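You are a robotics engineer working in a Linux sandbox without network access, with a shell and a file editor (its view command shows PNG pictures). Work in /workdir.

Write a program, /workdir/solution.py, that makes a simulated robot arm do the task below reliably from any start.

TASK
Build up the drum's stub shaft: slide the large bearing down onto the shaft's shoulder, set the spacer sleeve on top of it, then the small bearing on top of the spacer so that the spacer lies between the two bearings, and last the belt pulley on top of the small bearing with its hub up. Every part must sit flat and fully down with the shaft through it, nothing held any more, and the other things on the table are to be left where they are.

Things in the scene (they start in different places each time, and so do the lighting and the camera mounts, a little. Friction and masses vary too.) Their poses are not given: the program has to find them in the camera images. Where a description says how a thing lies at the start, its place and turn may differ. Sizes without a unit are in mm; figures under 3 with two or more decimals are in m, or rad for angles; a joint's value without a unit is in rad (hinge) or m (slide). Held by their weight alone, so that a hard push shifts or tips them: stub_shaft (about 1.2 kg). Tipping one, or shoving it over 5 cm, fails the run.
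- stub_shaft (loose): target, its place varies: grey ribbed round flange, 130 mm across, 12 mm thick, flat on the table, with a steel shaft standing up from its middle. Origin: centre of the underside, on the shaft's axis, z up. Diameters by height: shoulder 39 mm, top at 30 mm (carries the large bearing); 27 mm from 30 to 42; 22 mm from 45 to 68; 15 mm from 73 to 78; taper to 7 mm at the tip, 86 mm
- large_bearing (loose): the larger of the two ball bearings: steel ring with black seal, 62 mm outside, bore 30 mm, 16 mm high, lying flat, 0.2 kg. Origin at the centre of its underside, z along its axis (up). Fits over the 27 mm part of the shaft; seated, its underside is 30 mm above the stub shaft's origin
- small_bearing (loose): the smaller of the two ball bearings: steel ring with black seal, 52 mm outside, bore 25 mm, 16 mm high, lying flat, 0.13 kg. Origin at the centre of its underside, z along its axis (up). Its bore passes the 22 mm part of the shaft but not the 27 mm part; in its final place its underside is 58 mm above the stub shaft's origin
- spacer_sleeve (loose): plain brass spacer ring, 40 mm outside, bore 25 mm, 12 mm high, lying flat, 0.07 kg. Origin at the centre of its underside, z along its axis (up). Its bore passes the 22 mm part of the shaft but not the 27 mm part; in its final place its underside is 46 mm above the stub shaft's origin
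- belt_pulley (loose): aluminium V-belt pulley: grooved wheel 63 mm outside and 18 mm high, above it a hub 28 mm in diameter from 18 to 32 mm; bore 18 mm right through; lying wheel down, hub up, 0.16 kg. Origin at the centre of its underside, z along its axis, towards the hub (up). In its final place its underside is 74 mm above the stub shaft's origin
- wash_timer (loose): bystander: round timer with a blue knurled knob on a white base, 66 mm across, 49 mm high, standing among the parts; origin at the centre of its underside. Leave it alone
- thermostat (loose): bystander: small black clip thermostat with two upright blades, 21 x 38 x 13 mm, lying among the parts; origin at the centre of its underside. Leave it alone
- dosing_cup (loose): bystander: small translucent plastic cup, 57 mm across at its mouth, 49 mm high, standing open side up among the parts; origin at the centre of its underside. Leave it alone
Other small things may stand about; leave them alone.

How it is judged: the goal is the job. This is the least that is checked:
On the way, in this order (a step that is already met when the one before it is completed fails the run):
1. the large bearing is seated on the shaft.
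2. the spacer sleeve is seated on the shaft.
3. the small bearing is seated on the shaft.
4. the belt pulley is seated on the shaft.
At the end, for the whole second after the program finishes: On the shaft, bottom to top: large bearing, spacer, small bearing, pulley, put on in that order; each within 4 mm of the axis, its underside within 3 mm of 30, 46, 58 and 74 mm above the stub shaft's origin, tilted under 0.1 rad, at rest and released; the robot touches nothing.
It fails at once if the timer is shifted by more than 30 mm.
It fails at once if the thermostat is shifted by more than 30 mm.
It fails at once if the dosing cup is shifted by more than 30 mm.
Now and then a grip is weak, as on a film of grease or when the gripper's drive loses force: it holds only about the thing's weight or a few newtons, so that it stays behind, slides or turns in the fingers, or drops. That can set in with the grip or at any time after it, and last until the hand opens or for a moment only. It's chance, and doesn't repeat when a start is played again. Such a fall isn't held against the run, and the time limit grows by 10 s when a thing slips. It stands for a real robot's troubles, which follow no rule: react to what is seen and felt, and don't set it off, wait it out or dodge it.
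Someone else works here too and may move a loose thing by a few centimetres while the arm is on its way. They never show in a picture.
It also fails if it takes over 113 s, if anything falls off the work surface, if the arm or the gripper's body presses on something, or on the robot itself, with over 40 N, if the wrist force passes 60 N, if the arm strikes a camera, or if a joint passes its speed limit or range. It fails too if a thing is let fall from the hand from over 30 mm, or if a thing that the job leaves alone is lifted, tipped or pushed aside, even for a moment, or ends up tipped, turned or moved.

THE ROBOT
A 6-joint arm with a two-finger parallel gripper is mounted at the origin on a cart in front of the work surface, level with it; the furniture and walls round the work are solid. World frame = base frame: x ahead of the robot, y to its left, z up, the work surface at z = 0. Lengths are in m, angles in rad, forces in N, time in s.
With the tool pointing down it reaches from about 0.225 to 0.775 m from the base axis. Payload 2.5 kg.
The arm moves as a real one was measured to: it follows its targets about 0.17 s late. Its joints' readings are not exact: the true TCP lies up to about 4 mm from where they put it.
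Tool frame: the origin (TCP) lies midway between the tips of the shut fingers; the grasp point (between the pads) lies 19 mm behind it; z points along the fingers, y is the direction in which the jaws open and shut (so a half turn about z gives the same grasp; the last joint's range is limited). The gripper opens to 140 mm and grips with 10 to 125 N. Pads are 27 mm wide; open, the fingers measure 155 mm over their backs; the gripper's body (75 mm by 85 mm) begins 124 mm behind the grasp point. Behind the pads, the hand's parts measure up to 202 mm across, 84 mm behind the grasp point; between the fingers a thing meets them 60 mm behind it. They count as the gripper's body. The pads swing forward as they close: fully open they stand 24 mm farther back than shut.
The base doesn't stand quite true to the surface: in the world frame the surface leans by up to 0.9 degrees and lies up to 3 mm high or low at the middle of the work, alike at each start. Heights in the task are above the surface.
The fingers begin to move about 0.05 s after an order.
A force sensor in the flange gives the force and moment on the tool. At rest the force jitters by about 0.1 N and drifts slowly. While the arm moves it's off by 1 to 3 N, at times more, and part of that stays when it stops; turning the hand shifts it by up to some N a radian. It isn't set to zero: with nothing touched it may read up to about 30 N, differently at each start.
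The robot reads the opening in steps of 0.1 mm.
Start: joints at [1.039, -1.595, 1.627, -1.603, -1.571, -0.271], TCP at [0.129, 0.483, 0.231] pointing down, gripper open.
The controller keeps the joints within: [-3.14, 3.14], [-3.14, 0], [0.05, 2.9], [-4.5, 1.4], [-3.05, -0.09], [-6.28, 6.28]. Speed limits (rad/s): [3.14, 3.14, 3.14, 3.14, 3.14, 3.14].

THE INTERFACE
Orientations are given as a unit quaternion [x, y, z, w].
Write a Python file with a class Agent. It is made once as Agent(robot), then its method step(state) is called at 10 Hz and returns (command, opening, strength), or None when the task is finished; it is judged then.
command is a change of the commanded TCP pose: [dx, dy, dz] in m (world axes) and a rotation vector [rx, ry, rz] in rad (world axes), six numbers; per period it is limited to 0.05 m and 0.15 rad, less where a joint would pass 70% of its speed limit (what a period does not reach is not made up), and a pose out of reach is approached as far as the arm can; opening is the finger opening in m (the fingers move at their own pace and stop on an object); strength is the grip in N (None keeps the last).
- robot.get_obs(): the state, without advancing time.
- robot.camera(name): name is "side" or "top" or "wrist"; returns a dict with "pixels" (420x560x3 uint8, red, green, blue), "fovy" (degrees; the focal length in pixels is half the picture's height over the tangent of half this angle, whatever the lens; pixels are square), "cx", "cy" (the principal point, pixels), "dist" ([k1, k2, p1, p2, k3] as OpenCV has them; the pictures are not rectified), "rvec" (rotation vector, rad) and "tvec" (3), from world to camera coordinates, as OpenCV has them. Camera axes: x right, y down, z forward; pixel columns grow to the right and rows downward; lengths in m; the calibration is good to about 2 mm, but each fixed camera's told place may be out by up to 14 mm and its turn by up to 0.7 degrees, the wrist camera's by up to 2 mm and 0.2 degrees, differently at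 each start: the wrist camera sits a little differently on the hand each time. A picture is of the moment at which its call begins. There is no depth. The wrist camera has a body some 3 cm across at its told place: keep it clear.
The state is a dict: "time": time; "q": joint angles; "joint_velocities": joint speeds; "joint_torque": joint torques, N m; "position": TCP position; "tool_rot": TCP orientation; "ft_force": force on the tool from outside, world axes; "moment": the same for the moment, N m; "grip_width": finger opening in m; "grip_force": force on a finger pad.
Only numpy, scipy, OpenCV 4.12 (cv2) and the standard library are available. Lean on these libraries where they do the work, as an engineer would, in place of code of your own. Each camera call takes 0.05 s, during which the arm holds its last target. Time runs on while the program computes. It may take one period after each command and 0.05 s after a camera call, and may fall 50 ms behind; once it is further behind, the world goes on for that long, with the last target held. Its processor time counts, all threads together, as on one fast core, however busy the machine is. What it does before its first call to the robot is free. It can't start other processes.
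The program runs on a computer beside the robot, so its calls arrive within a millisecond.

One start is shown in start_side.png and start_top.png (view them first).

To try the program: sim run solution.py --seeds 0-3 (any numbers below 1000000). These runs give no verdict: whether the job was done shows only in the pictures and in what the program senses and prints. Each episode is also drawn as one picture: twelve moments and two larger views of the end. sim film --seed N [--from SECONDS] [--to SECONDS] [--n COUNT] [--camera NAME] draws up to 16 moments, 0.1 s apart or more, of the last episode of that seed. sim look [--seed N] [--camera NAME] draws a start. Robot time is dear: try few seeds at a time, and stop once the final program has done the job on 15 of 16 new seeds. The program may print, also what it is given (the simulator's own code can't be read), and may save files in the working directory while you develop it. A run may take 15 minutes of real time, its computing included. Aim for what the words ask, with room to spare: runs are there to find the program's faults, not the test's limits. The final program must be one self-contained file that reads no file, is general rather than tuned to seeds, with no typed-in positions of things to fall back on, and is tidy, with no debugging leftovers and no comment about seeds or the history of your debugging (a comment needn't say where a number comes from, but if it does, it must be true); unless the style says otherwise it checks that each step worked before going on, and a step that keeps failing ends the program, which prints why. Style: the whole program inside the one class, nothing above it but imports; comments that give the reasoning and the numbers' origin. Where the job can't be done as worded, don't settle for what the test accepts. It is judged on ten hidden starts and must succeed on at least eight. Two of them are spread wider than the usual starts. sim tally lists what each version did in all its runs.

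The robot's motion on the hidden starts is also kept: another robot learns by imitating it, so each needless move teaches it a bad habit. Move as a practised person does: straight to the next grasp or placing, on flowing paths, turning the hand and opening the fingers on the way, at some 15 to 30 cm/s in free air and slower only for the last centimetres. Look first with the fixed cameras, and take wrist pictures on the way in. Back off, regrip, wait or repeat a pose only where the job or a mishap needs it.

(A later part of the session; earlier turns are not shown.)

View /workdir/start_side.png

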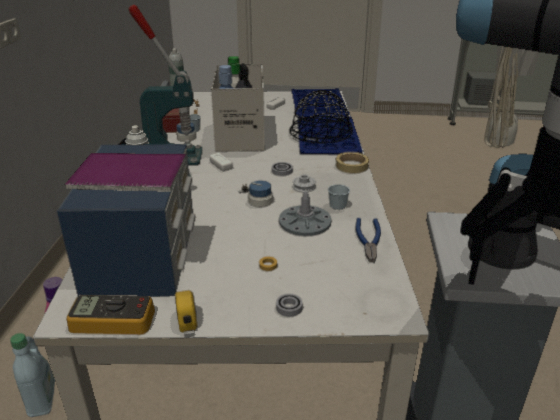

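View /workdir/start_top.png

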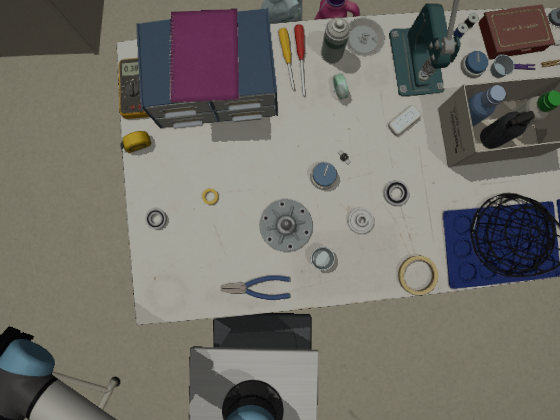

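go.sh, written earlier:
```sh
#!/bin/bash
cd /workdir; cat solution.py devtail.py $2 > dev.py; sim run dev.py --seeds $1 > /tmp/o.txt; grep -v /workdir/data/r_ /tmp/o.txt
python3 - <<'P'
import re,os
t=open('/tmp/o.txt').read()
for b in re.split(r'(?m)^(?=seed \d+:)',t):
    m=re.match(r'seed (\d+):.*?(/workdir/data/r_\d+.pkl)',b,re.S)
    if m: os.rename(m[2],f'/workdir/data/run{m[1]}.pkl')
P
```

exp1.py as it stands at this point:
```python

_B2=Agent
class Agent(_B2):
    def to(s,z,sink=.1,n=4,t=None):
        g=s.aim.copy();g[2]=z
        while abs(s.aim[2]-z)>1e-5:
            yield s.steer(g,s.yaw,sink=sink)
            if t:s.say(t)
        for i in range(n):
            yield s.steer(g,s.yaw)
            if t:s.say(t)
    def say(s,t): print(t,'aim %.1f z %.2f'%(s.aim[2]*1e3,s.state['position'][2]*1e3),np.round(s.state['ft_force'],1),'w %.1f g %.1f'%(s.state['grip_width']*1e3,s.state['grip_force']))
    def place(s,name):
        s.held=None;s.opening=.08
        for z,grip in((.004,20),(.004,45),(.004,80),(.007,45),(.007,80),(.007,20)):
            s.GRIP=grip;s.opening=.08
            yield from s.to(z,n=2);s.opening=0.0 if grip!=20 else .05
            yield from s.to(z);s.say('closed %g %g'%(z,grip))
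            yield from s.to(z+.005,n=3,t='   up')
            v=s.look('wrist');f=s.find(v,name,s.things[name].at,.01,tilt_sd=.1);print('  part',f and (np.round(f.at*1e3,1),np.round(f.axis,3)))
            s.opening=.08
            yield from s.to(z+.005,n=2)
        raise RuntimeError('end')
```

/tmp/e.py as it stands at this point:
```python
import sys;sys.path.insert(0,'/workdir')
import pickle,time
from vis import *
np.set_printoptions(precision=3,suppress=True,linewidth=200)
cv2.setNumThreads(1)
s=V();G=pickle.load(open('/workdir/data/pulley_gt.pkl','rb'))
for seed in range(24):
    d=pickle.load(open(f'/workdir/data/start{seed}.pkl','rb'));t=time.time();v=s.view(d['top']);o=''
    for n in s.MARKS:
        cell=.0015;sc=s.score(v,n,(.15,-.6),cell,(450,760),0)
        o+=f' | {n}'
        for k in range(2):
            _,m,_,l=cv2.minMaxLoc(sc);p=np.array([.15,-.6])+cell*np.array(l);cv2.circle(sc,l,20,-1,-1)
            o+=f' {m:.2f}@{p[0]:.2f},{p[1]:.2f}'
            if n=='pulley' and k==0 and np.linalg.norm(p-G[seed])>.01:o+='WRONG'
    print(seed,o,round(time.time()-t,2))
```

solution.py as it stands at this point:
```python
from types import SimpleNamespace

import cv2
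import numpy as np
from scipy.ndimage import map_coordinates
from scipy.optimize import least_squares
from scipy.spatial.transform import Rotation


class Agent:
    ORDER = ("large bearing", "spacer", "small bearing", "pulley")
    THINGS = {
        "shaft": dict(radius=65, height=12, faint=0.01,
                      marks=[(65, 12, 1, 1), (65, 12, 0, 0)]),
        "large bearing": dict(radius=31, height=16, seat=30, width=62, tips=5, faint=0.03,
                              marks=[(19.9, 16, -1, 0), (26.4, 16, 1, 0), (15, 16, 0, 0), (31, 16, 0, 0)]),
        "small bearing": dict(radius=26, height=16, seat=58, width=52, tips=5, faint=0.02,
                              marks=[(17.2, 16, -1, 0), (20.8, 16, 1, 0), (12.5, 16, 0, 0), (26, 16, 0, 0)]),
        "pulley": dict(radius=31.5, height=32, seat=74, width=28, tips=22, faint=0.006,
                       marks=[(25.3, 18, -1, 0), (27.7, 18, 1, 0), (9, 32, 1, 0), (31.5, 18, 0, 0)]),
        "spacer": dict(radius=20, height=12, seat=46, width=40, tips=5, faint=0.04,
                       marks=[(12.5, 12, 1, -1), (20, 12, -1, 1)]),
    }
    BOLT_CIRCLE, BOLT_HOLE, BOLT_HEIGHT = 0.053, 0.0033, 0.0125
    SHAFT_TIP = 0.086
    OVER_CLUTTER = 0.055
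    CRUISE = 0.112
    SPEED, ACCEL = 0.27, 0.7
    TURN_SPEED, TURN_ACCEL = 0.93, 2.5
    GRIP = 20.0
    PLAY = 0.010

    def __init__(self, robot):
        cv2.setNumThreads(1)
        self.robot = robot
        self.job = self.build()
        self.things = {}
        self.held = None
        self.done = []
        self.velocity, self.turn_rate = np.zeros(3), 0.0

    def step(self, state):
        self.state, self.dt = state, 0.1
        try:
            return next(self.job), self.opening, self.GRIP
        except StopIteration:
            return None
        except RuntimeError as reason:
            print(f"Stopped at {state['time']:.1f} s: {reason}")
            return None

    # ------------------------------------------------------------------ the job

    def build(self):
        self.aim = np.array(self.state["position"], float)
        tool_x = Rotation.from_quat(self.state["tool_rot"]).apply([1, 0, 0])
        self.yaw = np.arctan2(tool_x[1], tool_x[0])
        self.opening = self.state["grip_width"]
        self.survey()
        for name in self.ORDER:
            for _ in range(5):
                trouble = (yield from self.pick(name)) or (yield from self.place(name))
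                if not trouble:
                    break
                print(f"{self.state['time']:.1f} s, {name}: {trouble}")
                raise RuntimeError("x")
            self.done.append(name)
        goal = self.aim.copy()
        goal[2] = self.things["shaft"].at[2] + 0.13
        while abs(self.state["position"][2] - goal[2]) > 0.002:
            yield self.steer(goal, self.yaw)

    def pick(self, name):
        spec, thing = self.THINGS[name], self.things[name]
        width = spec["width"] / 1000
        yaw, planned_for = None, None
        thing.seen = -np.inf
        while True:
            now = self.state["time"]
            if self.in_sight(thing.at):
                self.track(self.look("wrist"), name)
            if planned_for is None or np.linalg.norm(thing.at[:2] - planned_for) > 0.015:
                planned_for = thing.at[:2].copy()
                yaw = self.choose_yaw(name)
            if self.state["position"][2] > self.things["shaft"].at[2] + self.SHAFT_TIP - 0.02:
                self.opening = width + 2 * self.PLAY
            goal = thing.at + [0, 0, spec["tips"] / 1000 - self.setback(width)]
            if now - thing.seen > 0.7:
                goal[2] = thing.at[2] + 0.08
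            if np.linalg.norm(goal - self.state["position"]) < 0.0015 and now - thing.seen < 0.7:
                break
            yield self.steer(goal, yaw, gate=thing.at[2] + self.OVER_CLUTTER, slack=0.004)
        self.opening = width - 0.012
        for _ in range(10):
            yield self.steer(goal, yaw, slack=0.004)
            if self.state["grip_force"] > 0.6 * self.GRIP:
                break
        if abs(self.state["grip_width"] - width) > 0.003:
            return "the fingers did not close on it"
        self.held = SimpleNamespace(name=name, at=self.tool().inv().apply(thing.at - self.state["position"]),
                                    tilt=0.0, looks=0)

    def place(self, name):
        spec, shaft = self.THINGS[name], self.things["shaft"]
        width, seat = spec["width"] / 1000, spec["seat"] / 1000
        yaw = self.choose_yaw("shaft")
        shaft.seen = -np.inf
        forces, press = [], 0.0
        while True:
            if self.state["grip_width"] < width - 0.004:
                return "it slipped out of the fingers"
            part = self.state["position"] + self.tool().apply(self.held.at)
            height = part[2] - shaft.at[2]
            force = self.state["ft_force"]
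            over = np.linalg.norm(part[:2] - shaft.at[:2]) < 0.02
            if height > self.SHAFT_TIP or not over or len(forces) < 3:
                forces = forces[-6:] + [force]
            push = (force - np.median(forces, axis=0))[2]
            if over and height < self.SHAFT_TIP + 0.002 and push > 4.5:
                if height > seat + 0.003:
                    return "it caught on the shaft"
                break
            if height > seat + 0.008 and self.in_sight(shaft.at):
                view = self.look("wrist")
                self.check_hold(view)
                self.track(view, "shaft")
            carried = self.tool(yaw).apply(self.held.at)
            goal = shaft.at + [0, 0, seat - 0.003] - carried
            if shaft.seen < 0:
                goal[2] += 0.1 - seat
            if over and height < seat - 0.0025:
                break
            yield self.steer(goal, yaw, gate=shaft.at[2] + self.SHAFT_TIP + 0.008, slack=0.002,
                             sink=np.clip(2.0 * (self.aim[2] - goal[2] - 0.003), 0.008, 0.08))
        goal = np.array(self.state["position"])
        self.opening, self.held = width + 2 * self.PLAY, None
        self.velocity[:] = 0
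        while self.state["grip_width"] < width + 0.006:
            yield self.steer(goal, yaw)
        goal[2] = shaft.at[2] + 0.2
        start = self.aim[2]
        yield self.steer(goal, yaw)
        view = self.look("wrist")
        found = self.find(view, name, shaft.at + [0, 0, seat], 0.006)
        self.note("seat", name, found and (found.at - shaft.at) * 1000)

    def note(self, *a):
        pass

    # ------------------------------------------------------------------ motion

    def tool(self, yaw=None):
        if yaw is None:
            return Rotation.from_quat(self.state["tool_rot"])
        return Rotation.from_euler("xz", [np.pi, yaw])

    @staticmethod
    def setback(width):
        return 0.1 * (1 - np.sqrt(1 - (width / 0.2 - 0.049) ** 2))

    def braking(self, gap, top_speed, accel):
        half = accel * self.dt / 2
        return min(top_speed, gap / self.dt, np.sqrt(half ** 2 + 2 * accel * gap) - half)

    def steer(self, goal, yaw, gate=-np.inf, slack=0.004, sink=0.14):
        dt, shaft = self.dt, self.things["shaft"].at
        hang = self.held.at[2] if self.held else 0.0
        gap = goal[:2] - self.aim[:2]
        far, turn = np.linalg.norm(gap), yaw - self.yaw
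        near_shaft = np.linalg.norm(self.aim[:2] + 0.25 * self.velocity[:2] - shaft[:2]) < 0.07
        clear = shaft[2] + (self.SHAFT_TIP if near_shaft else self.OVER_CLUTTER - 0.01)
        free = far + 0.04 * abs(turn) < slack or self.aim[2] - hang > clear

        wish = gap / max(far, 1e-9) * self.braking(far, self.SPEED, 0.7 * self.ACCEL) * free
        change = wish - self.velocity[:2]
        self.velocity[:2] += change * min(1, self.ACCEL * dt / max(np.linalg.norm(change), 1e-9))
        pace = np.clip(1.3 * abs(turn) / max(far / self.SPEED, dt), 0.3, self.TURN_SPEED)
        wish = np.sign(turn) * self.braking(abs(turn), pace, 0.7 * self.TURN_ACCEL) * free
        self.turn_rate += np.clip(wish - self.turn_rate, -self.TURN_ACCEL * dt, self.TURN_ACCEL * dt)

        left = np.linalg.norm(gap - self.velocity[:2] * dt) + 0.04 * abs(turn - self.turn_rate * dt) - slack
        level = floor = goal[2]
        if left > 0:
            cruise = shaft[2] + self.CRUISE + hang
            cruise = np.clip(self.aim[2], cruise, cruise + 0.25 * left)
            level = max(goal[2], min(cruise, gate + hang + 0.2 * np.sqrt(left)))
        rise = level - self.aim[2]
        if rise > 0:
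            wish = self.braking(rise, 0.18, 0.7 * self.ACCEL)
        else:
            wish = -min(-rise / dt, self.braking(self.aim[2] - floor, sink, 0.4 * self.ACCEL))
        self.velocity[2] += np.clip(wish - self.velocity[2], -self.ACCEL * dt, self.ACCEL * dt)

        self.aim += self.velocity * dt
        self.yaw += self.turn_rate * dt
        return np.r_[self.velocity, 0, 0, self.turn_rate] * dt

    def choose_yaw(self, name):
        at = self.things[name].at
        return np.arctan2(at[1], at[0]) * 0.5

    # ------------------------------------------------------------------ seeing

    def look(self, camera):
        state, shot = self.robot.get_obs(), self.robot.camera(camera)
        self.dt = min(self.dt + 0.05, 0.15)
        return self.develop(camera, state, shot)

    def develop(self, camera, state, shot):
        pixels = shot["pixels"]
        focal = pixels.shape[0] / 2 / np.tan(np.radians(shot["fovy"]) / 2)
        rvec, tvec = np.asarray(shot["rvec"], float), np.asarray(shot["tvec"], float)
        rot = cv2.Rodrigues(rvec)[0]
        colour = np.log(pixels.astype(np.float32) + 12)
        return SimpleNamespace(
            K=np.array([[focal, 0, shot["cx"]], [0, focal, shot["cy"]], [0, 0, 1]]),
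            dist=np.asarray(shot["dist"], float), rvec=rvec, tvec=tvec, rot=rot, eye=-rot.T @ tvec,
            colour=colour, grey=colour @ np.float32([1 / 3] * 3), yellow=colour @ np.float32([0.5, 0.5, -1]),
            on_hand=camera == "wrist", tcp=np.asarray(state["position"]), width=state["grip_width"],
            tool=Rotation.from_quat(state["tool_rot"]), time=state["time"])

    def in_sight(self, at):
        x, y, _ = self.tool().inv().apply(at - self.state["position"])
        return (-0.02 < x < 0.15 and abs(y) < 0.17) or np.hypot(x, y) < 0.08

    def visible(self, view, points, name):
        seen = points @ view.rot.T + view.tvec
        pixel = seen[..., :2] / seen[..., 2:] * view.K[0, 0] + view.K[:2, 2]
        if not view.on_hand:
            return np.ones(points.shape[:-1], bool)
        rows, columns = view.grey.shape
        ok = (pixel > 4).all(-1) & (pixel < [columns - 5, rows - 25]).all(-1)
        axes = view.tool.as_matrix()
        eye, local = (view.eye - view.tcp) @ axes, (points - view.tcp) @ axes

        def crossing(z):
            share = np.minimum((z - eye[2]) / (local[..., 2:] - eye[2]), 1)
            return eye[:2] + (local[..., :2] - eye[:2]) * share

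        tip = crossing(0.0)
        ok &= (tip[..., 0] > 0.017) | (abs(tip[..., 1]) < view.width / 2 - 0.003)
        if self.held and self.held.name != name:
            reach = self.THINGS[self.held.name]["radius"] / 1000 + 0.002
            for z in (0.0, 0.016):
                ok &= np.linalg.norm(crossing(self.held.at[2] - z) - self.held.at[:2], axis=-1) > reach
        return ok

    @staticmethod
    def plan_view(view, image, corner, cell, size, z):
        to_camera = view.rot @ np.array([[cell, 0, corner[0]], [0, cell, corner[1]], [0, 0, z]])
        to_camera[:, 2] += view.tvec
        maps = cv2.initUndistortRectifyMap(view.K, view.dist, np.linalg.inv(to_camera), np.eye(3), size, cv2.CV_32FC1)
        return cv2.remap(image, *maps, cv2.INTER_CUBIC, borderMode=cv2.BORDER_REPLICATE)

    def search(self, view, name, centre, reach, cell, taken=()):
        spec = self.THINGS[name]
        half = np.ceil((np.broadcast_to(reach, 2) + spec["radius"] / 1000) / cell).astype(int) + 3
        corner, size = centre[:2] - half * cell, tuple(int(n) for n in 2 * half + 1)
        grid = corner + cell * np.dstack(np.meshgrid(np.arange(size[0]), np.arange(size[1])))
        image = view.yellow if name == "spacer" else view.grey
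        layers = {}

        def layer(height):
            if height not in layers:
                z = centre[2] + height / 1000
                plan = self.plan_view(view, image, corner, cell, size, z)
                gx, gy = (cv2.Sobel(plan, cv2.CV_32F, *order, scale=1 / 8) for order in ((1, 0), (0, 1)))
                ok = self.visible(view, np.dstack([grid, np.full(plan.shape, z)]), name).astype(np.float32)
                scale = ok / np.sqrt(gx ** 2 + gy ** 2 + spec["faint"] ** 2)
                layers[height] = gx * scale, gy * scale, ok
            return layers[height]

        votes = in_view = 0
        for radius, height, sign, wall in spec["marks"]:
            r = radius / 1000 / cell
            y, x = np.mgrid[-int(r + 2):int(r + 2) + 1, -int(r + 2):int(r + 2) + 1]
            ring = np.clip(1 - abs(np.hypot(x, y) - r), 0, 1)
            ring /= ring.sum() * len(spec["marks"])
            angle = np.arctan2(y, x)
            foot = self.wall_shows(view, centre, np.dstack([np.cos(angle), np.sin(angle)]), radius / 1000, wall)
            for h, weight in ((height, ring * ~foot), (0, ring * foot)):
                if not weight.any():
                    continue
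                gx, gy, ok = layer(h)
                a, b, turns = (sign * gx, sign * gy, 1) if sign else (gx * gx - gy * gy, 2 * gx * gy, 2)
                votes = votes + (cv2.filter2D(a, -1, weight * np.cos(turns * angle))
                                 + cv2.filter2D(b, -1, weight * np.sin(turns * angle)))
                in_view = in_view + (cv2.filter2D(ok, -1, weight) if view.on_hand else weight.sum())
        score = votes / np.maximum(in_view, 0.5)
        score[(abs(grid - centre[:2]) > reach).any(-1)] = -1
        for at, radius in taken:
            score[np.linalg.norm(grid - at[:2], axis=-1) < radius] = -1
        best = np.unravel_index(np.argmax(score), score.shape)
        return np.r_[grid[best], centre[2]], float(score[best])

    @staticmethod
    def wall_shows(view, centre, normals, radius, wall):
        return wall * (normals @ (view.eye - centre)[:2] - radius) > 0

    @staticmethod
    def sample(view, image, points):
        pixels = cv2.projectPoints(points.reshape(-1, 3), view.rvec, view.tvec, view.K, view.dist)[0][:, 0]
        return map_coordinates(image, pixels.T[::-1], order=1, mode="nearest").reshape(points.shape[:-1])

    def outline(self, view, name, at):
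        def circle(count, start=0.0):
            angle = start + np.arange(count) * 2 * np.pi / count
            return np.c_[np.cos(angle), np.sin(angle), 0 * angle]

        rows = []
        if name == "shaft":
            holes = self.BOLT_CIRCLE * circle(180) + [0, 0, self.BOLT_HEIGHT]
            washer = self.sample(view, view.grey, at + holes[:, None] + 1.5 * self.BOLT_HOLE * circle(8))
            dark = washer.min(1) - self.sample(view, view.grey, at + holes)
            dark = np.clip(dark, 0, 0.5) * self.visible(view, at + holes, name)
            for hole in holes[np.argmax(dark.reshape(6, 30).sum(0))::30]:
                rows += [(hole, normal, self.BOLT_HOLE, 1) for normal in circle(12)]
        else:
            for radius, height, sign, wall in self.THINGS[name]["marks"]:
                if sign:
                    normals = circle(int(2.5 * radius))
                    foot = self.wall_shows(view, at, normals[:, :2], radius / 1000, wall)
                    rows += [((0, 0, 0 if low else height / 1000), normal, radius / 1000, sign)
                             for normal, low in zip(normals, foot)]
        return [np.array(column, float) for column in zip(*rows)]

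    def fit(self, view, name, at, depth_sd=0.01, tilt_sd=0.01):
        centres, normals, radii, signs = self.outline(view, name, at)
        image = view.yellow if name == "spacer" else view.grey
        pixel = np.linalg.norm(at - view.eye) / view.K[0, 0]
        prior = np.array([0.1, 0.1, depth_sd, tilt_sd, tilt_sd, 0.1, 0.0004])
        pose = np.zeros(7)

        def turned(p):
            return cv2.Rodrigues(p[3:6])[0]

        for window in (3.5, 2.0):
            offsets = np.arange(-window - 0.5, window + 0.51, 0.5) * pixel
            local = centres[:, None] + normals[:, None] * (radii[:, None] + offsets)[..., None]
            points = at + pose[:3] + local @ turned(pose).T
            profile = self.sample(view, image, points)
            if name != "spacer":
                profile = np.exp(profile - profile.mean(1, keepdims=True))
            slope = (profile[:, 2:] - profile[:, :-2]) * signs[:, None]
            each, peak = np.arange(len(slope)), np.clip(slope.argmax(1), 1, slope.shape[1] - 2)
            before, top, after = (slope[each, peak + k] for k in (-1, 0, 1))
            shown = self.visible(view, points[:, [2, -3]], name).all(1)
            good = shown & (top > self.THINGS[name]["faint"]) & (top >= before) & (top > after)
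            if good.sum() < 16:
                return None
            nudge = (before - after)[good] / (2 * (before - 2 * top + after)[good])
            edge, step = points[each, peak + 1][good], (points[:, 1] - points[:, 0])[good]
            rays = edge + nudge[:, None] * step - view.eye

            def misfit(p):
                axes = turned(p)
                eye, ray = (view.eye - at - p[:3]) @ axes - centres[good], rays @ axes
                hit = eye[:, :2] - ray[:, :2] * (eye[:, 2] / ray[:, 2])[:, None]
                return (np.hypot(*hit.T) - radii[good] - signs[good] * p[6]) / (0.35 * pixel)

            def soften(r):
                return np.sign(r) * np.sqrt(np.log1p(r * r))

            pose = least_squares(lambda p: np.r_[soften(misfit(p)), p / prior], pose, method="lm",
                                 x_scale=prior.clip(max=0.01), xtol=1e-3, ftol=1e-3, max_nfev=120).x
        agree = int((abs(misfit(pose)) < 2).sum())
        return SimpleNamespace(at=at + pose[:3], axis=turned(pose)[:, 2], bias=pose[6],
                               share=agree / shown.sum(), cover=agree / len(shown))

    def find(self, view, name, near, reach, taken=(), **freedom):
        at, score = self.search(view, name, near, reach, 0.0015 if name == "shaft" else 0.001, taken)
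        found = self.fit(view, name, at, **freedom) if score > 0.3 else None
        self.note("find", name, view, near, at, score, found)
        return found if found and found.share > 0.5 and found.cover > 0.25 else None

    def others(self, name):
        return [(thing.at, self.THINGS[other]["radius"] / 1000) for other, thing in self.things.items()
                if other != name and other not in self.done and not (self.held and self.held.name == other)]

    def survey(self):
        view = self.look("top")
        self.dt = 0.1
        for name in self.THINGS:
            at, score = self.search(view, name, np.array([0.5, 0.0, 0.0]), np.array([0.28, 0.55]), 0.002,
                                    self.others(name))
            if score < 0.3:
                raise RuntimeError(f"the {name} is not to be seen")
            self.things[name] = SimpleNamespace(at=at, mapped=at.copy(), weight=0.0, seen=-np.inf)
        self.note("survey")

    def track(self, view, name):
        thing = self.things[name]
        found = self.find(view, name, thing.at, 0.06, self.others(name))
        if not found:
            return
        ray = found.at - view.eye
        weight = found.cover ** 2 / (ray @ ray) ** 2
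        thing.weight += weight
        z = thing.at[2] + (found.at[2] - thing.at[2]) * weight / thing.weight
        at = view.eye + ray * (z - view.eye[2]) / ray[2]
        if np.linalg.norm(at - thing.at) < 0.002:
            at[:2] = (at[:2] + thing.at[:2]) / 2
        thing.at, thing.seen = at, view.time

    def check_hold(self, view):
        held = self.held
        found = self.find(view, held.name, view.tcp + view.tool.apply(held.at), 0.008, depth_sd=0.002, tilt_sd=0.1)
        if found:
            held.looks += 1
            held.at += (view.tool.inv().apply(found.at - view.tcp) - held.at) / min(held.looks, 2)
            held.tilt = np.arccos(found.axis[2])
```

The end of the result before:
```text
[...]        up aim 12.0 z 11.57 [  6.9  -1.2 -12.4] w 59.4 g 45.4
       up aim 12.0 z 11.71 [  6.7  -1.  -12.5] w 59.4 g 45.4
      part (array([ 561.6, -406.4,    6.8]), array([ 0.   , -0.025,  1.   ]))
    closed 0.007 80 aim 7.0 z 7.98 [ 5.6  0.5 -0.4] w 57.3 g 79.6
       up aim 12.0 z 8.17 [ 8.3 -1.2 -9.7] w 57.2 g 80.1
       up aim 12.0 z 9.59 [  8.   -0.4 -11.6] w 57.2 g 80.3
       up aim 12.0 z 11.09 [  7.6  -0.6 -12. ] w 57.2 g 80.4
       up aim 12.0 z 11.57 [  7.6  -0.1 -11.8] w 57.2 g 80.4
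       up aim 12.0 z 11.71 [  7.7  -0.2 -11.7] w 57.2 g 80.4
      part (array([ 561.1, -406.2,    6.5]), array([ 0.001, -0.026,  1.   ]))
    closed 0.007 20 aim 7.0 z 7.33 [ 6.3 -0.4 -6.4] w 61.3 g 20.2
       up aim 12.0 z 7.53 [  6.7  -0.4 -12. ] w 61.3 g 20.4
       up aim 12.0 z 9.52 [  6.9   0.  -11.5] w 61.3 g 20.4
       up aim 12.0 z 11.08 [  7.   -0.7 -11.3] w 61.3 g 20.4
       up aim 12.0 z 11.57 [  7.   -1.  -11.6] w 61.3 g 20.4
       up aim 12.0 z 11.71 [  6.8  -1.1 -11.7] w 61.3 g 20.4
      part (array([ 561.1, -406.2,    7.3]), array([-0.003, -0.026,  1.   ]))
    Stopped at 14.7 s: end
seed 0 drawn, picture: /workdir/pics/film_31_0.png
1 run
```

```bash
cd /workdir; python3 - <<'E'
s=open('exp1.py').read()
i=s.index('    def place')
s=s[:i]+'''    def place(s,name):
        s.held=None;s.opening=.08
        for z,grip,op in((.004,20,.05),(.004,20,0),(.004,40,.05),(.004,40,0),(.006,60,0)):
            s.GRIP=grip;s.opening=.08
            yield from s.to(z,n=2);s.opening=op
            yield from s.to(z,n=2);s.say('closed %g %g %g'%(z,grip,op))
            yield from s.to(z+.025,n=3,t='   up')
            v=s.look('wrist');f=s.find(v,name,s.things[name].at+[0,0,.012],.02,tilt_sd=.1);print('  part',f and (np.round(f.at*1e3,1),np.round(f.axis,3)))
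            if s.state['grip_width']>.056: yield from s.to(z+.001,n=2)
            s.opening=.08
            yield from s.to(s.aim[2],n=2)
        raise RuntimeError('end')
'''
open('exp1.py','w').write(s)
E
./go.sh 0 exp1.py
```

```text
seed 0: ran (17.0 s, 0.35 s of it while the program computed)
  peaks (forces smoothed over 0.04 s; joint_speed as a share of its limit): {'wrist_N': 10.66, 'joint_speed': 0.27}
  printed:
    0.00 survey
    closed 0.004 20 0.05 aim 4.0 z 4.27 [ 6.9 -1.4 -6.7] w 61.4 g 20.5
       up aim 11.0 z 4.57 [  6.7  -1.5 -12. ] w 61.4 g 20.4
       up aim 22.1 z 8.39 [  7.5  -0.7 -12.5] w 61.4 g 20.4
       up aim 28.2 z 16.29 [  6.7  -0.9 -11.8] w 61.4 g 20.4
       up aim 29.0 z 23.47 [  7.4  -0.6 -10.7] w 61.4 g 20.4
       up aim 29.0 z 27.06 [  7.1  -0.6 -11.6] w 61.4 g 20.4
       up aim 29.0 z 28.27 [  7.   -1.1 -11.8] w 61.4 g 20.4
       up aim 29.0 z 28.62 [  7.1  -0.8 -12.1] w 61.4 g 20.4
      part (array([ 562.8, -406.9,   27.3]), array([-0.   , -0.022,  1.   ]))
    closed 0.004 20 0 aim 4.0 z 4.29 [ 7.3  0.  -6.5] w 61.4 g 20.4
       up aim 11.0 z 4.60 [  7.9  -0.1 -12. ] w 61.4 g 20.4
       up aim 22.1 z 8.39 [  7.   -0.8 -12.4] w 61.4 g 20.4
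       up aim 28.2 z 16.29 [  7.6  -1.  -11.7] w 61.4 g 20.4
       up aim 29.0 z 23.47 [  6.8  -0.9 -11. ] w 61.4 g 20.4
       up aim 29.0 z 27.06 [  7.9  -0.4 -11.7] w 61.4 g 20.4
       up aim 29.0 z 28.27 [  7.5  -0.8 -12. ] w 61.4 g 20.4
       up aim 29.0 z 28.62 [  7.4  -0.7 -12.1] w 61.4 g 20.4
      part (array([ 562.9, -406.9,   27.6]), array([-0.006, -0.016,  1.   ]))
    closed 0.004 40 0.05 aim 4.0 z 4.51 [ 6.7 -1.  -4.9] w 60.1 g 40.6
       up aim 11.0 z 4.78 [  7.3  -0.7 -12.4] w 60.1 g 40.4
       up aim 22.1 z 8.41 [  6.5  -0.8 -12.4] w 60.1 g 40.4
       up aim 28.2 z 16.30 [  7.1  -1.6 -12.1] w 60.1 g 40.4
       up aim 29.0 z 23.47 [  7.1   0.1 -11.9] w 60.1 g 40.4
       up aim 29.0 z 27.06 [  7.3  -0.5 -11.5] w 60.1 g 40.4
       up aim 29.0 z 28.27 [  7.6  -0.8 -11.5] w 60.1 g 40.4
       up aim 29.0 z 28.62 [  6.9  -0.6 -11.7] w 60.1 g 40.4
      part (array([ 562.4, -406.7,   27.1]), array([ 0.001, -0.024,  1.   ]))
    closed 0.004 40 0 aim 4.0 z 4.51 [ 7.1 -0.6 -5.2] w 60.1 g 40.6
       up aim 11.0 z 4.78 [  7.5  -0.6 -12.2] w 60.1 g 40.4
       up aim 22.1 z 8.40 [  6.7  -0.1 -13.1] w 60.1 g 40.4
       up aim 28.2 z 16.30 [  6.3  -0.5 -12.4] w 60.1 g 40.4
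       up aim 29.0 z 23.47 [  8.2  -0.3 -11.1] w 60.1 g 40.4
       up aim 29.0 z 27.06 [  8.1  -0.3 -11.4] w 60.1 g 40.4
       up aim 29.0 z 28.27 [  7.6  -0.6 -12.1] w 60.1 g 40.4
       up aim 29.0 z 28.62 [  7.6  -0.1 -11.9] w 60.1 g 40.4
      part (array([ 562.3, -406.7,   27. ]), array([-0.003, -0.024,  1.   ]))
    closed 0.006 60 0 aim 6.0 z 6.69 [ 6.1  0.2 -2.6] w 58.6 g 60.3
       up aim 13.0 z 6.96 [  6.7  -0.5 -11.8] w 58.6 g 60.4
       up aim 24.1 z 10.42 [  7.4  -0.7 -12.8] w 58.6 g 60.4
       up aim 30.2 z 18.30 [  7.   -0.9 -12.1] w 58.6 g 60.4
       up aim 31.0 z 25.47 [  6.9  -0.9 -11.5] w 58.6 g 60.4
       up aim 31.0 z 29.05 [  7.2  -1.  -12.2] w 58.6 g 60.4
       up aim 31.0 z 30.27 [  7.   -0.9 -12.3] w 58.6 g 60.4
       up aim 31.0 z 30.62 [  7.3  -1.1 -12.3] w 58.6 g 60.4
      part (array([ 562. , -406.6,   26.7]), array([ 0.001, -0.02 ,  1.   ]))
    Stopped at 15.7 s: end
seed 0 drawn, picture: /workdir/pics/film_32_0.png
1 run
```

```bash
cd /workdir; python3 - <<'E'
s=open('solution.py').read()
a=s.index("    # ------------------------------------------------------------------ the job")
b=s.index("    # ------------------------------------------------------------------ motion")
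s=s[:a]+'''    # ------------------------------------------------------------------ the job

    def build(self):
        self.aim = np.array(self.state["position"], float)
        tool_x = self.tool().apply([1, 0, 0])
        self.yaw = np.arctan2(tool_x[1], tool_x[0])
        self.home = self.aim.copy()
        self.opening = self.state["grip_width"]
        self.survey()
        for name in self.ORDER:
            for _ in range(self.TRIES):
                trouble = (yield from self.pick(name)) or (yield from self.place(name))
                if not trouble:
                    break
                print(f"{self.state['time']:.1f} s, {name}: {trouble}")
                if self.held:
                    yield from self.put_down(name)
                elif (yield from self.relocate(name)):
                    break
            else:
                raise RuntimeError(f"the {name} failed {self.TRIES} times; last, {trouble}")
            self.done.append(name)
        goal = np.r_[self.aim[:2], self.things["shaft"].at[2] + 0.14]
        while goal[2] - self.state["position"][2] > 0.003:
            yield self.steer(goal, self.yaw)

    def pick(self, name):
        spec, thing = self.THINGS[name], self.things[name]
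        width = spec["width"] / 1000
        yaw, planned_for, hovered = None, None, 0
        thing.seen = -np.inf
        while True:
            position = self.state["position"]
            if self.in_sight(thing.at):
                self.track(self.look("wrist"), name)
            if planned_for is None or np.linalg.norm(thing.at[:2] - planned_for) > 0.03 or (
                    thing.steady == 1 and np.linalg.norm(thing.at[:2] - planned_for) > 0.008):
                planned_for, yaw = thing.at[:2].copy(), self.choose_yaw(name)
            shaft = self.things["shaft"].at
            if position[2] > shaft[2] + self.SHAFT_TIP or np.linalg.norm((position - shaft)[:2]) > 0.02:
                self.opening = width + 2 * self.PLAY
            goal = thing.at + [0, 0, spec["tips"] / 1000 - self.setback(width)]
            if thing.steady < 2 or self.state["time"] - thing.seen > 0.7:
                goal[2] = thing.at[2] + 0.08
                hovered += np.linalg.norm(goal - position) < 0.02
                if hovered > 8:
                    return "it is not where it was seen"
            elif np.linalg.norm(goal - self.aim) < 0.001 and np.linalg.norm(goal - position) < 0.004:
                break
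            if self.push(position[2] < goal[2] + 0.05) > 12:
                return "the fingers came down on something"
            yield self.steer(goal, yaw, gate=thing.at[2] + self.OVER_CLUTTER)
        self.opening = width - 0.012
        for _ in range(6):
            yield self.steer(goal, yaw)
            if self.state["grip_force"] > 0.6 * self.GRIP:
                break
        if abs(self.state["grip_width"] - width) > 0.005:
            return "the fingers did not close on it"
        self.held = SimpleNamespace(name=name, at=self.tool().inv().apply(thing.at - self.state["position"]),
                                    tilt=thing.tilt, looks=0, misses=0, caught=0)

    def place(self, name):
        spec, shaft, held = self.THINGS[name], self.things["shaft"], self.held
        width, seat = spec["width"] / 1000, spec["seat"] / 1000
        yaw, hovered, back_off = self.choose_yaw("shaft"), 0, False
        shaft.seen, shaft.steady = -np.inf, 0
        while True:
            part = self.state["position"] + self.tool().apply(held.at)
            height = part[2] - shaft.at[2]
            off_axis = np.linalg.norm((part - shaft.at)[:2])
            if self.dropped():
                return "it slipped out of the fingers"
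            entered = off_axis < 0.01 and height < self.SHAFT_TIP + 0.003
            push = self.push(entered)
            if entered and not back_off:
                if height < seat + 0.003 and push > 3.5 or height < seat - 0.003:
                    break
                if push > 7:
                    held.caught += 1
                    back_off, shaft.steady = True, 0
                    self.halt()
            if not entered:
                back_off = False
                if held.tilt > 0.1 or held.misses > 3 or held.caught > 2:
                    return "it sits askew in the fingers" if held.caught <= 2 else "it keeps catching on the shaft"
            if height > seat + 0.012 and self.in_sight(shaft.at):
                view = self.look("wrist")
                self.check_hold(view)
                self.track(view, "shaft")
            goal = shaft.at + [0, 0, seat - 0.004] - self.tool(yaw).apply(held.at)
            sink = np.clip(3 * (self.aim[2] - goal[2] - 0.005), 0.01, 0.09)
            if back_off or not entered and (shaft.steady < 2 or self.state["time"] - shaft.seen > 0.7):
                goal[2] += self.CRUISE - seat
                hovered += np.linalg.norm(goal - self.aim) < 0.005
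                if hovered > 12:
                    raise RuntimeError("the shaft is not to be seen")
            yield self.steer(goal, yaw, gate=shaft.at[2] + self.SHAFT_TIP + 0.008, slack=0.002, sink=sink)
        self.note("contact", name, round(height * 1000 - seat * 1000, 1), round(push, 1), (self.state["ft_force"] - np.median(self.forces, axis=0)).round(1))
        felt = push > 3.5
        self.things[name].at = part
        yield from self.release()
        verdict = self.seated(self.look("wrist"), name)
        if verdict is False or (verdict is None and not felt):
            return "it did not go fully down"

    def release(self):
        width = self.THINGS[self.held.name]["width"] / 1000
        self.opening, self.held = width + 2 * self.PLAY, None
        self.halt()
        goal = self.aim.copy()
        for _ in range(6):
            yield self.steer(goal, self.yaw)
            if self.state["grip_width"] > width + 0.004:
                break

    def dropped(self):
        spec, thing = self.THINGS[self.held.name], self.things[self.held.name]
        if self.state["grip_width"] > spec["width"] / 1000 - 0.006:
            return False
        thing.at = np.r_[self.state["position"][:2], thing.at[2]]
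        self.held = None
        return True

    def put_down(self, name):
        thing, held = self.things[name], self.held
        spot = self.free_spot(name)
        yaw = self.choose_yaw(name, spot)
        goal = spot - self.tool(yaw).apply(held.at)
        goal[2] = spot[2] + self.THINGS[name]["tips"] / 1000
        while np.linalg.norm(goal - self.state["position"]) > 0.002:
            if self.dropped():
                yield from self.relocate(name)
                return
            above = self.aim[2] - goal[2]
            if self.push(above < 0.04 and self.velocity[2] <= 0) > 10:
                break
            yield self.steer(goal, yaw, gate=spot[2] + 0.08, sink=0.14 if above > 0.05 else 0.025)
        yield from self.release()
        thing.at, thing.tilt, thing.weight, thing.steady = spot, 0.0, 0.0, 0

    def relocate(self, name):
        thing, shaft = self.things[name], self.things["shaft"]
        self.opening = self.THINGS[name]["width"] / 1000 + 2 * self.PLAY
        if np.linalg.norm(self.velocity[:2]) < 0.02:
            self.halt()
        guess = np.r_[thing.at[:2], self.surface(thing.at)]
        behind = guess - self.tool().apply([0.03, 0, 0])
        for goal, reach, camera in ((behind + [0, 0, self.CRUISE], 0.13, "wrist"),
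                                    (behind + [0, 0, 0.24], 0.25, "wrist"),
                                    (self.home, None, "top")):
            while True:
                yield self.steer(goal, self.yaw, gate=goal[2])
                arrived = np.linalg.norm(goal - self.state["position"]) < 0.005
                if camera == "top":
                    if arrived:
                        at, score = self.search(self.look("top"), name, *self.WORK, 0.002, self.others(name))
                        if score > 0.4:
                            thing.at, thing.weight, thing.steady = at + self.map_shift, 0.0, 0
                            return False
                        break
                    continue
                if np.linalg.norm(self.velocity[:2]) > 0.15 or not (arrived or reach < 0.2):
                    continue
                view = self.look("wrist")
                if self.seated(view, name):
                    return True
                found = self.find(view, name, guess, reach, self.others(name), tilt_sd=0.1)
                if found and abs(found.at[2] - guess[2]) < 0.012:
                    thing.at, thing.weight, thing.steady = found.at, 0.0, 0
                    return False
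                if arrived:
                    break
        raise RuntimeError(f"the {name} is lost, or lies so that it cannot be picked up")

    def push(self, expected):
        if not expected or not self.forces:
            self.forces = self.forces[-6:] + [self.state["ft_force"]]
        return (self.state["ft_force"] - np.median(self.forces, axis=0))[2]

    def note(self, *a):
        pass

'''+s[b:]
a=s.index("    def choose_yaw");b=s.index("    # ------------------------------------------------------------------ seeing")
s=s[:a]+'''    def halt(self):
        self.jump = self.state["position"] - self.aim
        self.aim = np.array(self.state["position"], float)
        self.velocity, self.turn_rate = np.zeros(3), 0.0

    def choose_yaw(self, name, at=None):
        at = self.things[name].at if at is None else at
        part = self.THINGS[self.held.name if self.held else name]
        low, tall = self.clutter(name, at)
        jaw = part["width"] / 2000 + self.PLAY

        def patch(x, y):
            return np.stack(np.meshgrid(np.linspace(*x, 5), np.linspace(*y, 7)), -1).reshape(-1, 2)

        finger = patch((-0.014, 0.014), (jaw - 0.004, jaw + 0.012))
        fingers = np.r_[finger, -finger]
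        hand = np.r_[patch((-0.025, 0.025), (-jaw - 0.045, jaw + 0.045)), patch((0.04, 0.1), (-0.025, 0.025))]

        def overlap(layer, points, centre, yaw):
            world = centre[:2] + points @ np.array([[np.cos(yaw), np.sin(yaw)], [-np.sin(yaw), np.cos(yaw)]])
            cells = (world - self.map_shift[:2] - self.MAP_CORNER) / self.MAP_CELL
            return map_coordinates(layer, cells.T[::-1], order=1, mode="nearest").mean()

        outward = np.arctan2(at[1], at[0])
        natural = self.yaw + outward - np.arctan2(self.aim[1], self.aim[0])

        def cost(yaw):
            on_the_way = [overlap(tall, hand, self.aim + u * (at - self.aim), self.yaw + u * (yaw - self.yaw))
                          for u in (0.5, 0.75)]
            return (40 * overlap(low, fingers, at, yaw) * (name != "shaft")
                    + 20 * overlap(tall, hand, at, yaw) + 5 * sum(on_the_way)
                    + 0.15 * ((yaw - self.yaw) ** 2 + (yaw - natural) ** 2 + (yaw - outward) ** 2))

        return min(outward + np.radians(np.arange(-90, 91, 5)), key=cost)

    def clutter(self, name, at):
        def disc(centre, radius):
            return np.linalg.norm(self.map_grid - centre[:2], axis=-1) < radius

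        def apart(colour):
            difference = self.map - colour
            light = difference.mean(-1)
            return light, np.linalg.norm(difference - light[..., None], axis=-1)

        here, radius = at - self.map_shift, self.THINGS[name]["radius"] / 1000
        light, tint = apart(self.table_colour)
        solid = (tint > 0.16) | (light < -0.95)
        marked = solid | (abs(light) > 0.13)
        around = np.median(self.map[disc(here, radius + 0.025) & ~disc(here, radius + 0.008)], axis=0)
        light, tint = apart(around)
        marked &= solid | (abs(light) > 0.08) | (tint > 0.05)
        labels = cv2.connectedComponents((marked | disc(here, radius)).astype(np.uint8))[1]
        own = np.isin(labels, labels[disc(here, 0.01)])
        low = marked * np.where(own & ~solid, 0.15, 1.0)
        tall = marked & ~self.flat
        for other, thing in self.things.items():
            low[disc(thing.mapped, self.THINGS[other]["radius"] / 1000 + 0.005)] = 0
            tall[disc(thing.mapped, self.THINGS[other]["radius"] / 1000 + 0.005)] = False
        for centre, size in self.others(name):
            low[disc(centre - self.map_shift, size)] = 1
        tall = cv2.morphologyEx(tall.astype(np.uint8), cv2.MORPH_CLOSE, np.ones((3, 3), np.uint8))
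        tall = cv2.morphologyEx(tall, cv2.MORPH_OPEN, cv2.getStructuringElement(cv2.MORPH_ELLIPSE, (23, 23)))
        return cv2.GaussianBlur(low, None, 1.7), cv2.GaussianBlur(tall.astype(float), None, 3)

    def free_spot(self, name):
        thing = self.things[name]
        return np.r_[(thing.mapped + self.map_shift)[:2], self.surface(thing.mapped)]

    def surface(self, at):
        known = [thing.rest for thing in self.things.values() if thing.rest is not None]
        if not known:
            return 0.0
        return min(known, key=lambda p: np.linalg.norm((p - at)[:2]))[2]

'''+s[b:]
s=s.replace('''        return np.r_[self.velocity, 0, 0, self.turn_rate] * dt
''','''        move, self.jump = self.velocity * dt + self.jump, np.zeros(3)
        return np.r_[move, 0, 0, self.turn_rate * dt]
''')
s=s.replace('''        self.done = []
''','''        self.done = []
        self.forces = []
        self.jump = np.zeros(3)
        self.map_shift = np.zeros(3)
''')
s=s.replace('''    PLAY = 0.010
''','''    PLAY = 0.010
    TRIES = 5
    WORK = np.array([0.5, 0.0, 0.0]), np.array([0.28, 0.55])
    MAP_CORNER, MAP_CELL, MAP_SIZE = np.array([0.0, -0.68]), 0.004, (240, 340)
''')
a=s.index("    def find(self")
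s=s[:a]+'''    def find(self, view, name, near, reach, taken=(), **freedom):
        cell = 0.0015 if name == "shaft" or reach > 0.1 else 0.001
        at, score = self.search(view, name, near, reach, cell, taken)
        found = self.fit(view, name, at, **freedom) if score > 0.35 else None
        self.note("find", name, view, near, at, score, found)
        return found if found and found.share > 0.5 and found.cover > 0.28 else None

    def others(self, name):
        return [(thing.at, self.THINGS[other]["radius"] / 1000) for other, thing in self.things.items()
                if other != name and other not in self.done and not (self.held and self.held.name == other)]

    def survey(self):
        view = self.look("top")
        self.dt = 0.1
        for name in self.THINGS:
            at, score = self.search(view, name, *self.WORK, 0.002, self.others(name))
            if score < 0.3:
                raise RuntimeError(f"the {name} is not to be seen")
            self.things[name] = SimpleNamespace(at=at, mapped=at.copy(), rest=None, weight=0.0, seen=-np.inf,
                                                steady=0, tilt=0.0)
        self.map = self.plan_view(view, view.colour, self.MAP_CORNER, self.MAP_CELL, self.MAP_SIZE, 0.01)
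        self.map_grid = self.MAP_CORNER + self.MAP_CELL * np.dstack(np.meshgrid(*map(np.arange, self.MAP_SIZE)))
        spots = np.array([thing.at[:2] for thing in self.things.values()])
        among = ((self.map_grid > spots.min(0) - 0.06) & (self.map_grid < spots.max(0) + 0.06)).all(-1)
        self.table_colour = np.median(self.map[among], axis=0)
        rough = cv2.morphologyEx(cv2.blur(self.map, (2, 2)), cv2.MORPH_GRADIENT, np.ones((3, 3), np.uint8)).max(-1) > 0.1
        _, labels, stats, _ = cv2.connectedComponentsWithStats((~rough).astype(np.uint8), connectivity=4)
        self.flat = ~rough & (stats[labels, cv2.CC_STAT_AREA] * self.MAP_CELL ** 2 > 0.06)

    def track(self, view, name):
        thing = self.things[name]
        found = self.find(view, name, thing.at, 0.012, self.others(name)) if thing.steady else None
        found = found or self.find(view, name, thing.at, 0.08, self.others(name))
        if not found or abs(found.at[2] - thing.at[2]) > (0.006 if thing.weight else 0.016):
            return
        ray = found.at - view.eye
        weight = found.cover ** 2 / (ray @ ray) ** 2
        thing.weight += weight
        z = thing.at[2] + (found.at[2] - thing.at[2]) * weight / thing.weight
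        at = view.eye + ray * (z - view.eye[2]) / ray[2]
        moved = np.linalg.norm((at - thing.at)[:2])
        if moved < 0.002 and thing.steady:
            at[:2] = (at[:2] + thing.at[:2]) / 2
        if all(other.rest is None for other in self.things.values()):
            self.map_shift = np.r_[(at - thing.mapped)[:2], 0]
            for other in self.things.values():
                other.at = other.mapped + self.map_shift
        thing.steady = thing.steady + 1 if moved < 0.005 else 1
        thing.at, thing.rest, thing.seen = at, at, view.time

    def check_hold(self, view):
        held = self.held
        found = self.find(view, held.name, view.tcp + view.tool.apply(held.at), 0.008, depth_sd=0.003, tilt_sd=0.1)
        held.misses = 0 if found else held.misses + 1
        if found:
            held.looks += 1
            change = view.tool.inv().apply(found.at - view.tcp) - held.at
            held.at = held.at + change / (1 if np.linalg.norm(change) > 0.002 else min(held.looks, 2))
            held.tilt = np.arccos(found.axis[2])

    def seated(self, view, name):
        seat = self.things["shaft"].at + [0, 0, self.THINGS[name]["seat"] / 1000]
        found = self.find(view, name, seat, 0.008, tilt_sd=0.1)
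        self.note("seat", name, found and ((found.at - seat) * 1000).round(1), found and found.axis[:2].round(3))
        if not found:
            return None
        off = found.at - seat
        return bool(np.hypot(*off[:2]) < 0.004 and abs(off[2]) < 0.004 and found.axis[2] > np.cos(0.1))
'''
open('solution.py','w').write(s)
E
cat > maps.py <<'E'
import pickle,sys,time
from solution import *
o=[]
for seed in map(int,sys.argv[1:]):
    d=pickle.load(open(f'/workdir/data/start{seed}.pkl','rb'))
    A=Agent(SimpleNamespace(get_obs=lambda:d['st'],camera=lambda n:d[n]));A.dt=.1;A.state=d['st'];A.survey()
    A.aim=d['st']['position'];A.yaw=1.31
    im=(np.exp(A.map)-12).clip(0,255)[...,::-1].copy();segs=[];t=time.time();ys=[]
    for n in A.ORDER:
        if n=='large bearing':low,tall=A.clutter(n,A.things[n].at)
        for m in(n,'shaft'):
            A.yaw=A.choose_yaw(m);A.aim=A.things[m].at;segs.append((A.aim,A.yaw,A.THINGS[n]['width']/2000+.014,m));ys.append(int(np.degrees(A.yaw)))
            A.held=SimpleNamespace(name=n) if m==n else None
        A.done.append(n)
    print(seed,ys,(time.time()-t)/9)
    im[...,2]+=low*90;im[...,0]+=tall*110
    im=cv2.resize(im.clip(0,255).astype('u1'),None,fx=2,fy=2,interpolation=cv2.INTER_CUBIC)
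    px=lambda p:tuple(((p[:2]-A.MAP_CORNER)/.002+.5).astype(int).tolist())
    for p,y,j,m in segs:
        ex=np.array([np.cos(y),np.sin(y),0]);ey=np.array([-ex[1],ex[0],0])
        if m!='shaft':
            for sg in(1,-1):cv2.line(im,px(p+sg*j*ey-.014*ex),px(p+sg*j*ey+.014*ex),(0,140,0),3)
        cv2.line(im,px(p),px(p+.09*ex),(0,140,0),1)
    im=np.ascontiguousarray(im.transpose(1,0,2)[::-1,::-1][40:400,70:640]);cv2.putText(im,str(seed),(5,20),0,.7,(0,0,255),2);o.append(im)
cv2.imwrite('m.png',np.vstack([np.hstack(o[i:i+3]) for i in range(0,len(o),3)]))
E
python3 maps.py 0 1 3 4 7 9 10 11 14 20 21 23
```

View /workdir/m.png

```text
0 [0, 10, -8, 0, 15, 5, -8, 0] 0.056197934680514865
1 [5, 24, 3, 19, 73, 49, 15, 24] 0.05565526750352648
3 [4, 8, -3, -1, -22, -6, -29, -11] 0.0448655022515191
4 [6, 4, -13, -5, 14, -5, -27, -10] 0.048453940285576716
7 [3, 13, -7, 3, -1, 8, 23, 3] 0.05373729599846734
9 [14, -5, 10, -15, 74, 84, 29, -5] 0.05386453204684787
10 [21, 20, -1, 10, 70, 40, 44, 50] 0.05377740330166287
11 [21, 57, 14, 12, 26, -17, 21, 12] 0.052659538057115346
14 [18, 50, 15, 55, 2, 50, 47, 55] 0.04653718736436632
20 [42, 39, 51, 24, 43, 34, 53, 24] 0.0454198784298367
21 [2, 62, 64, 67, 33, 67, 54, 67] 0.056121826171875
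23 [58, 24, 74, 24, 47, 24, -116, -85] 0.058630042605929904
```

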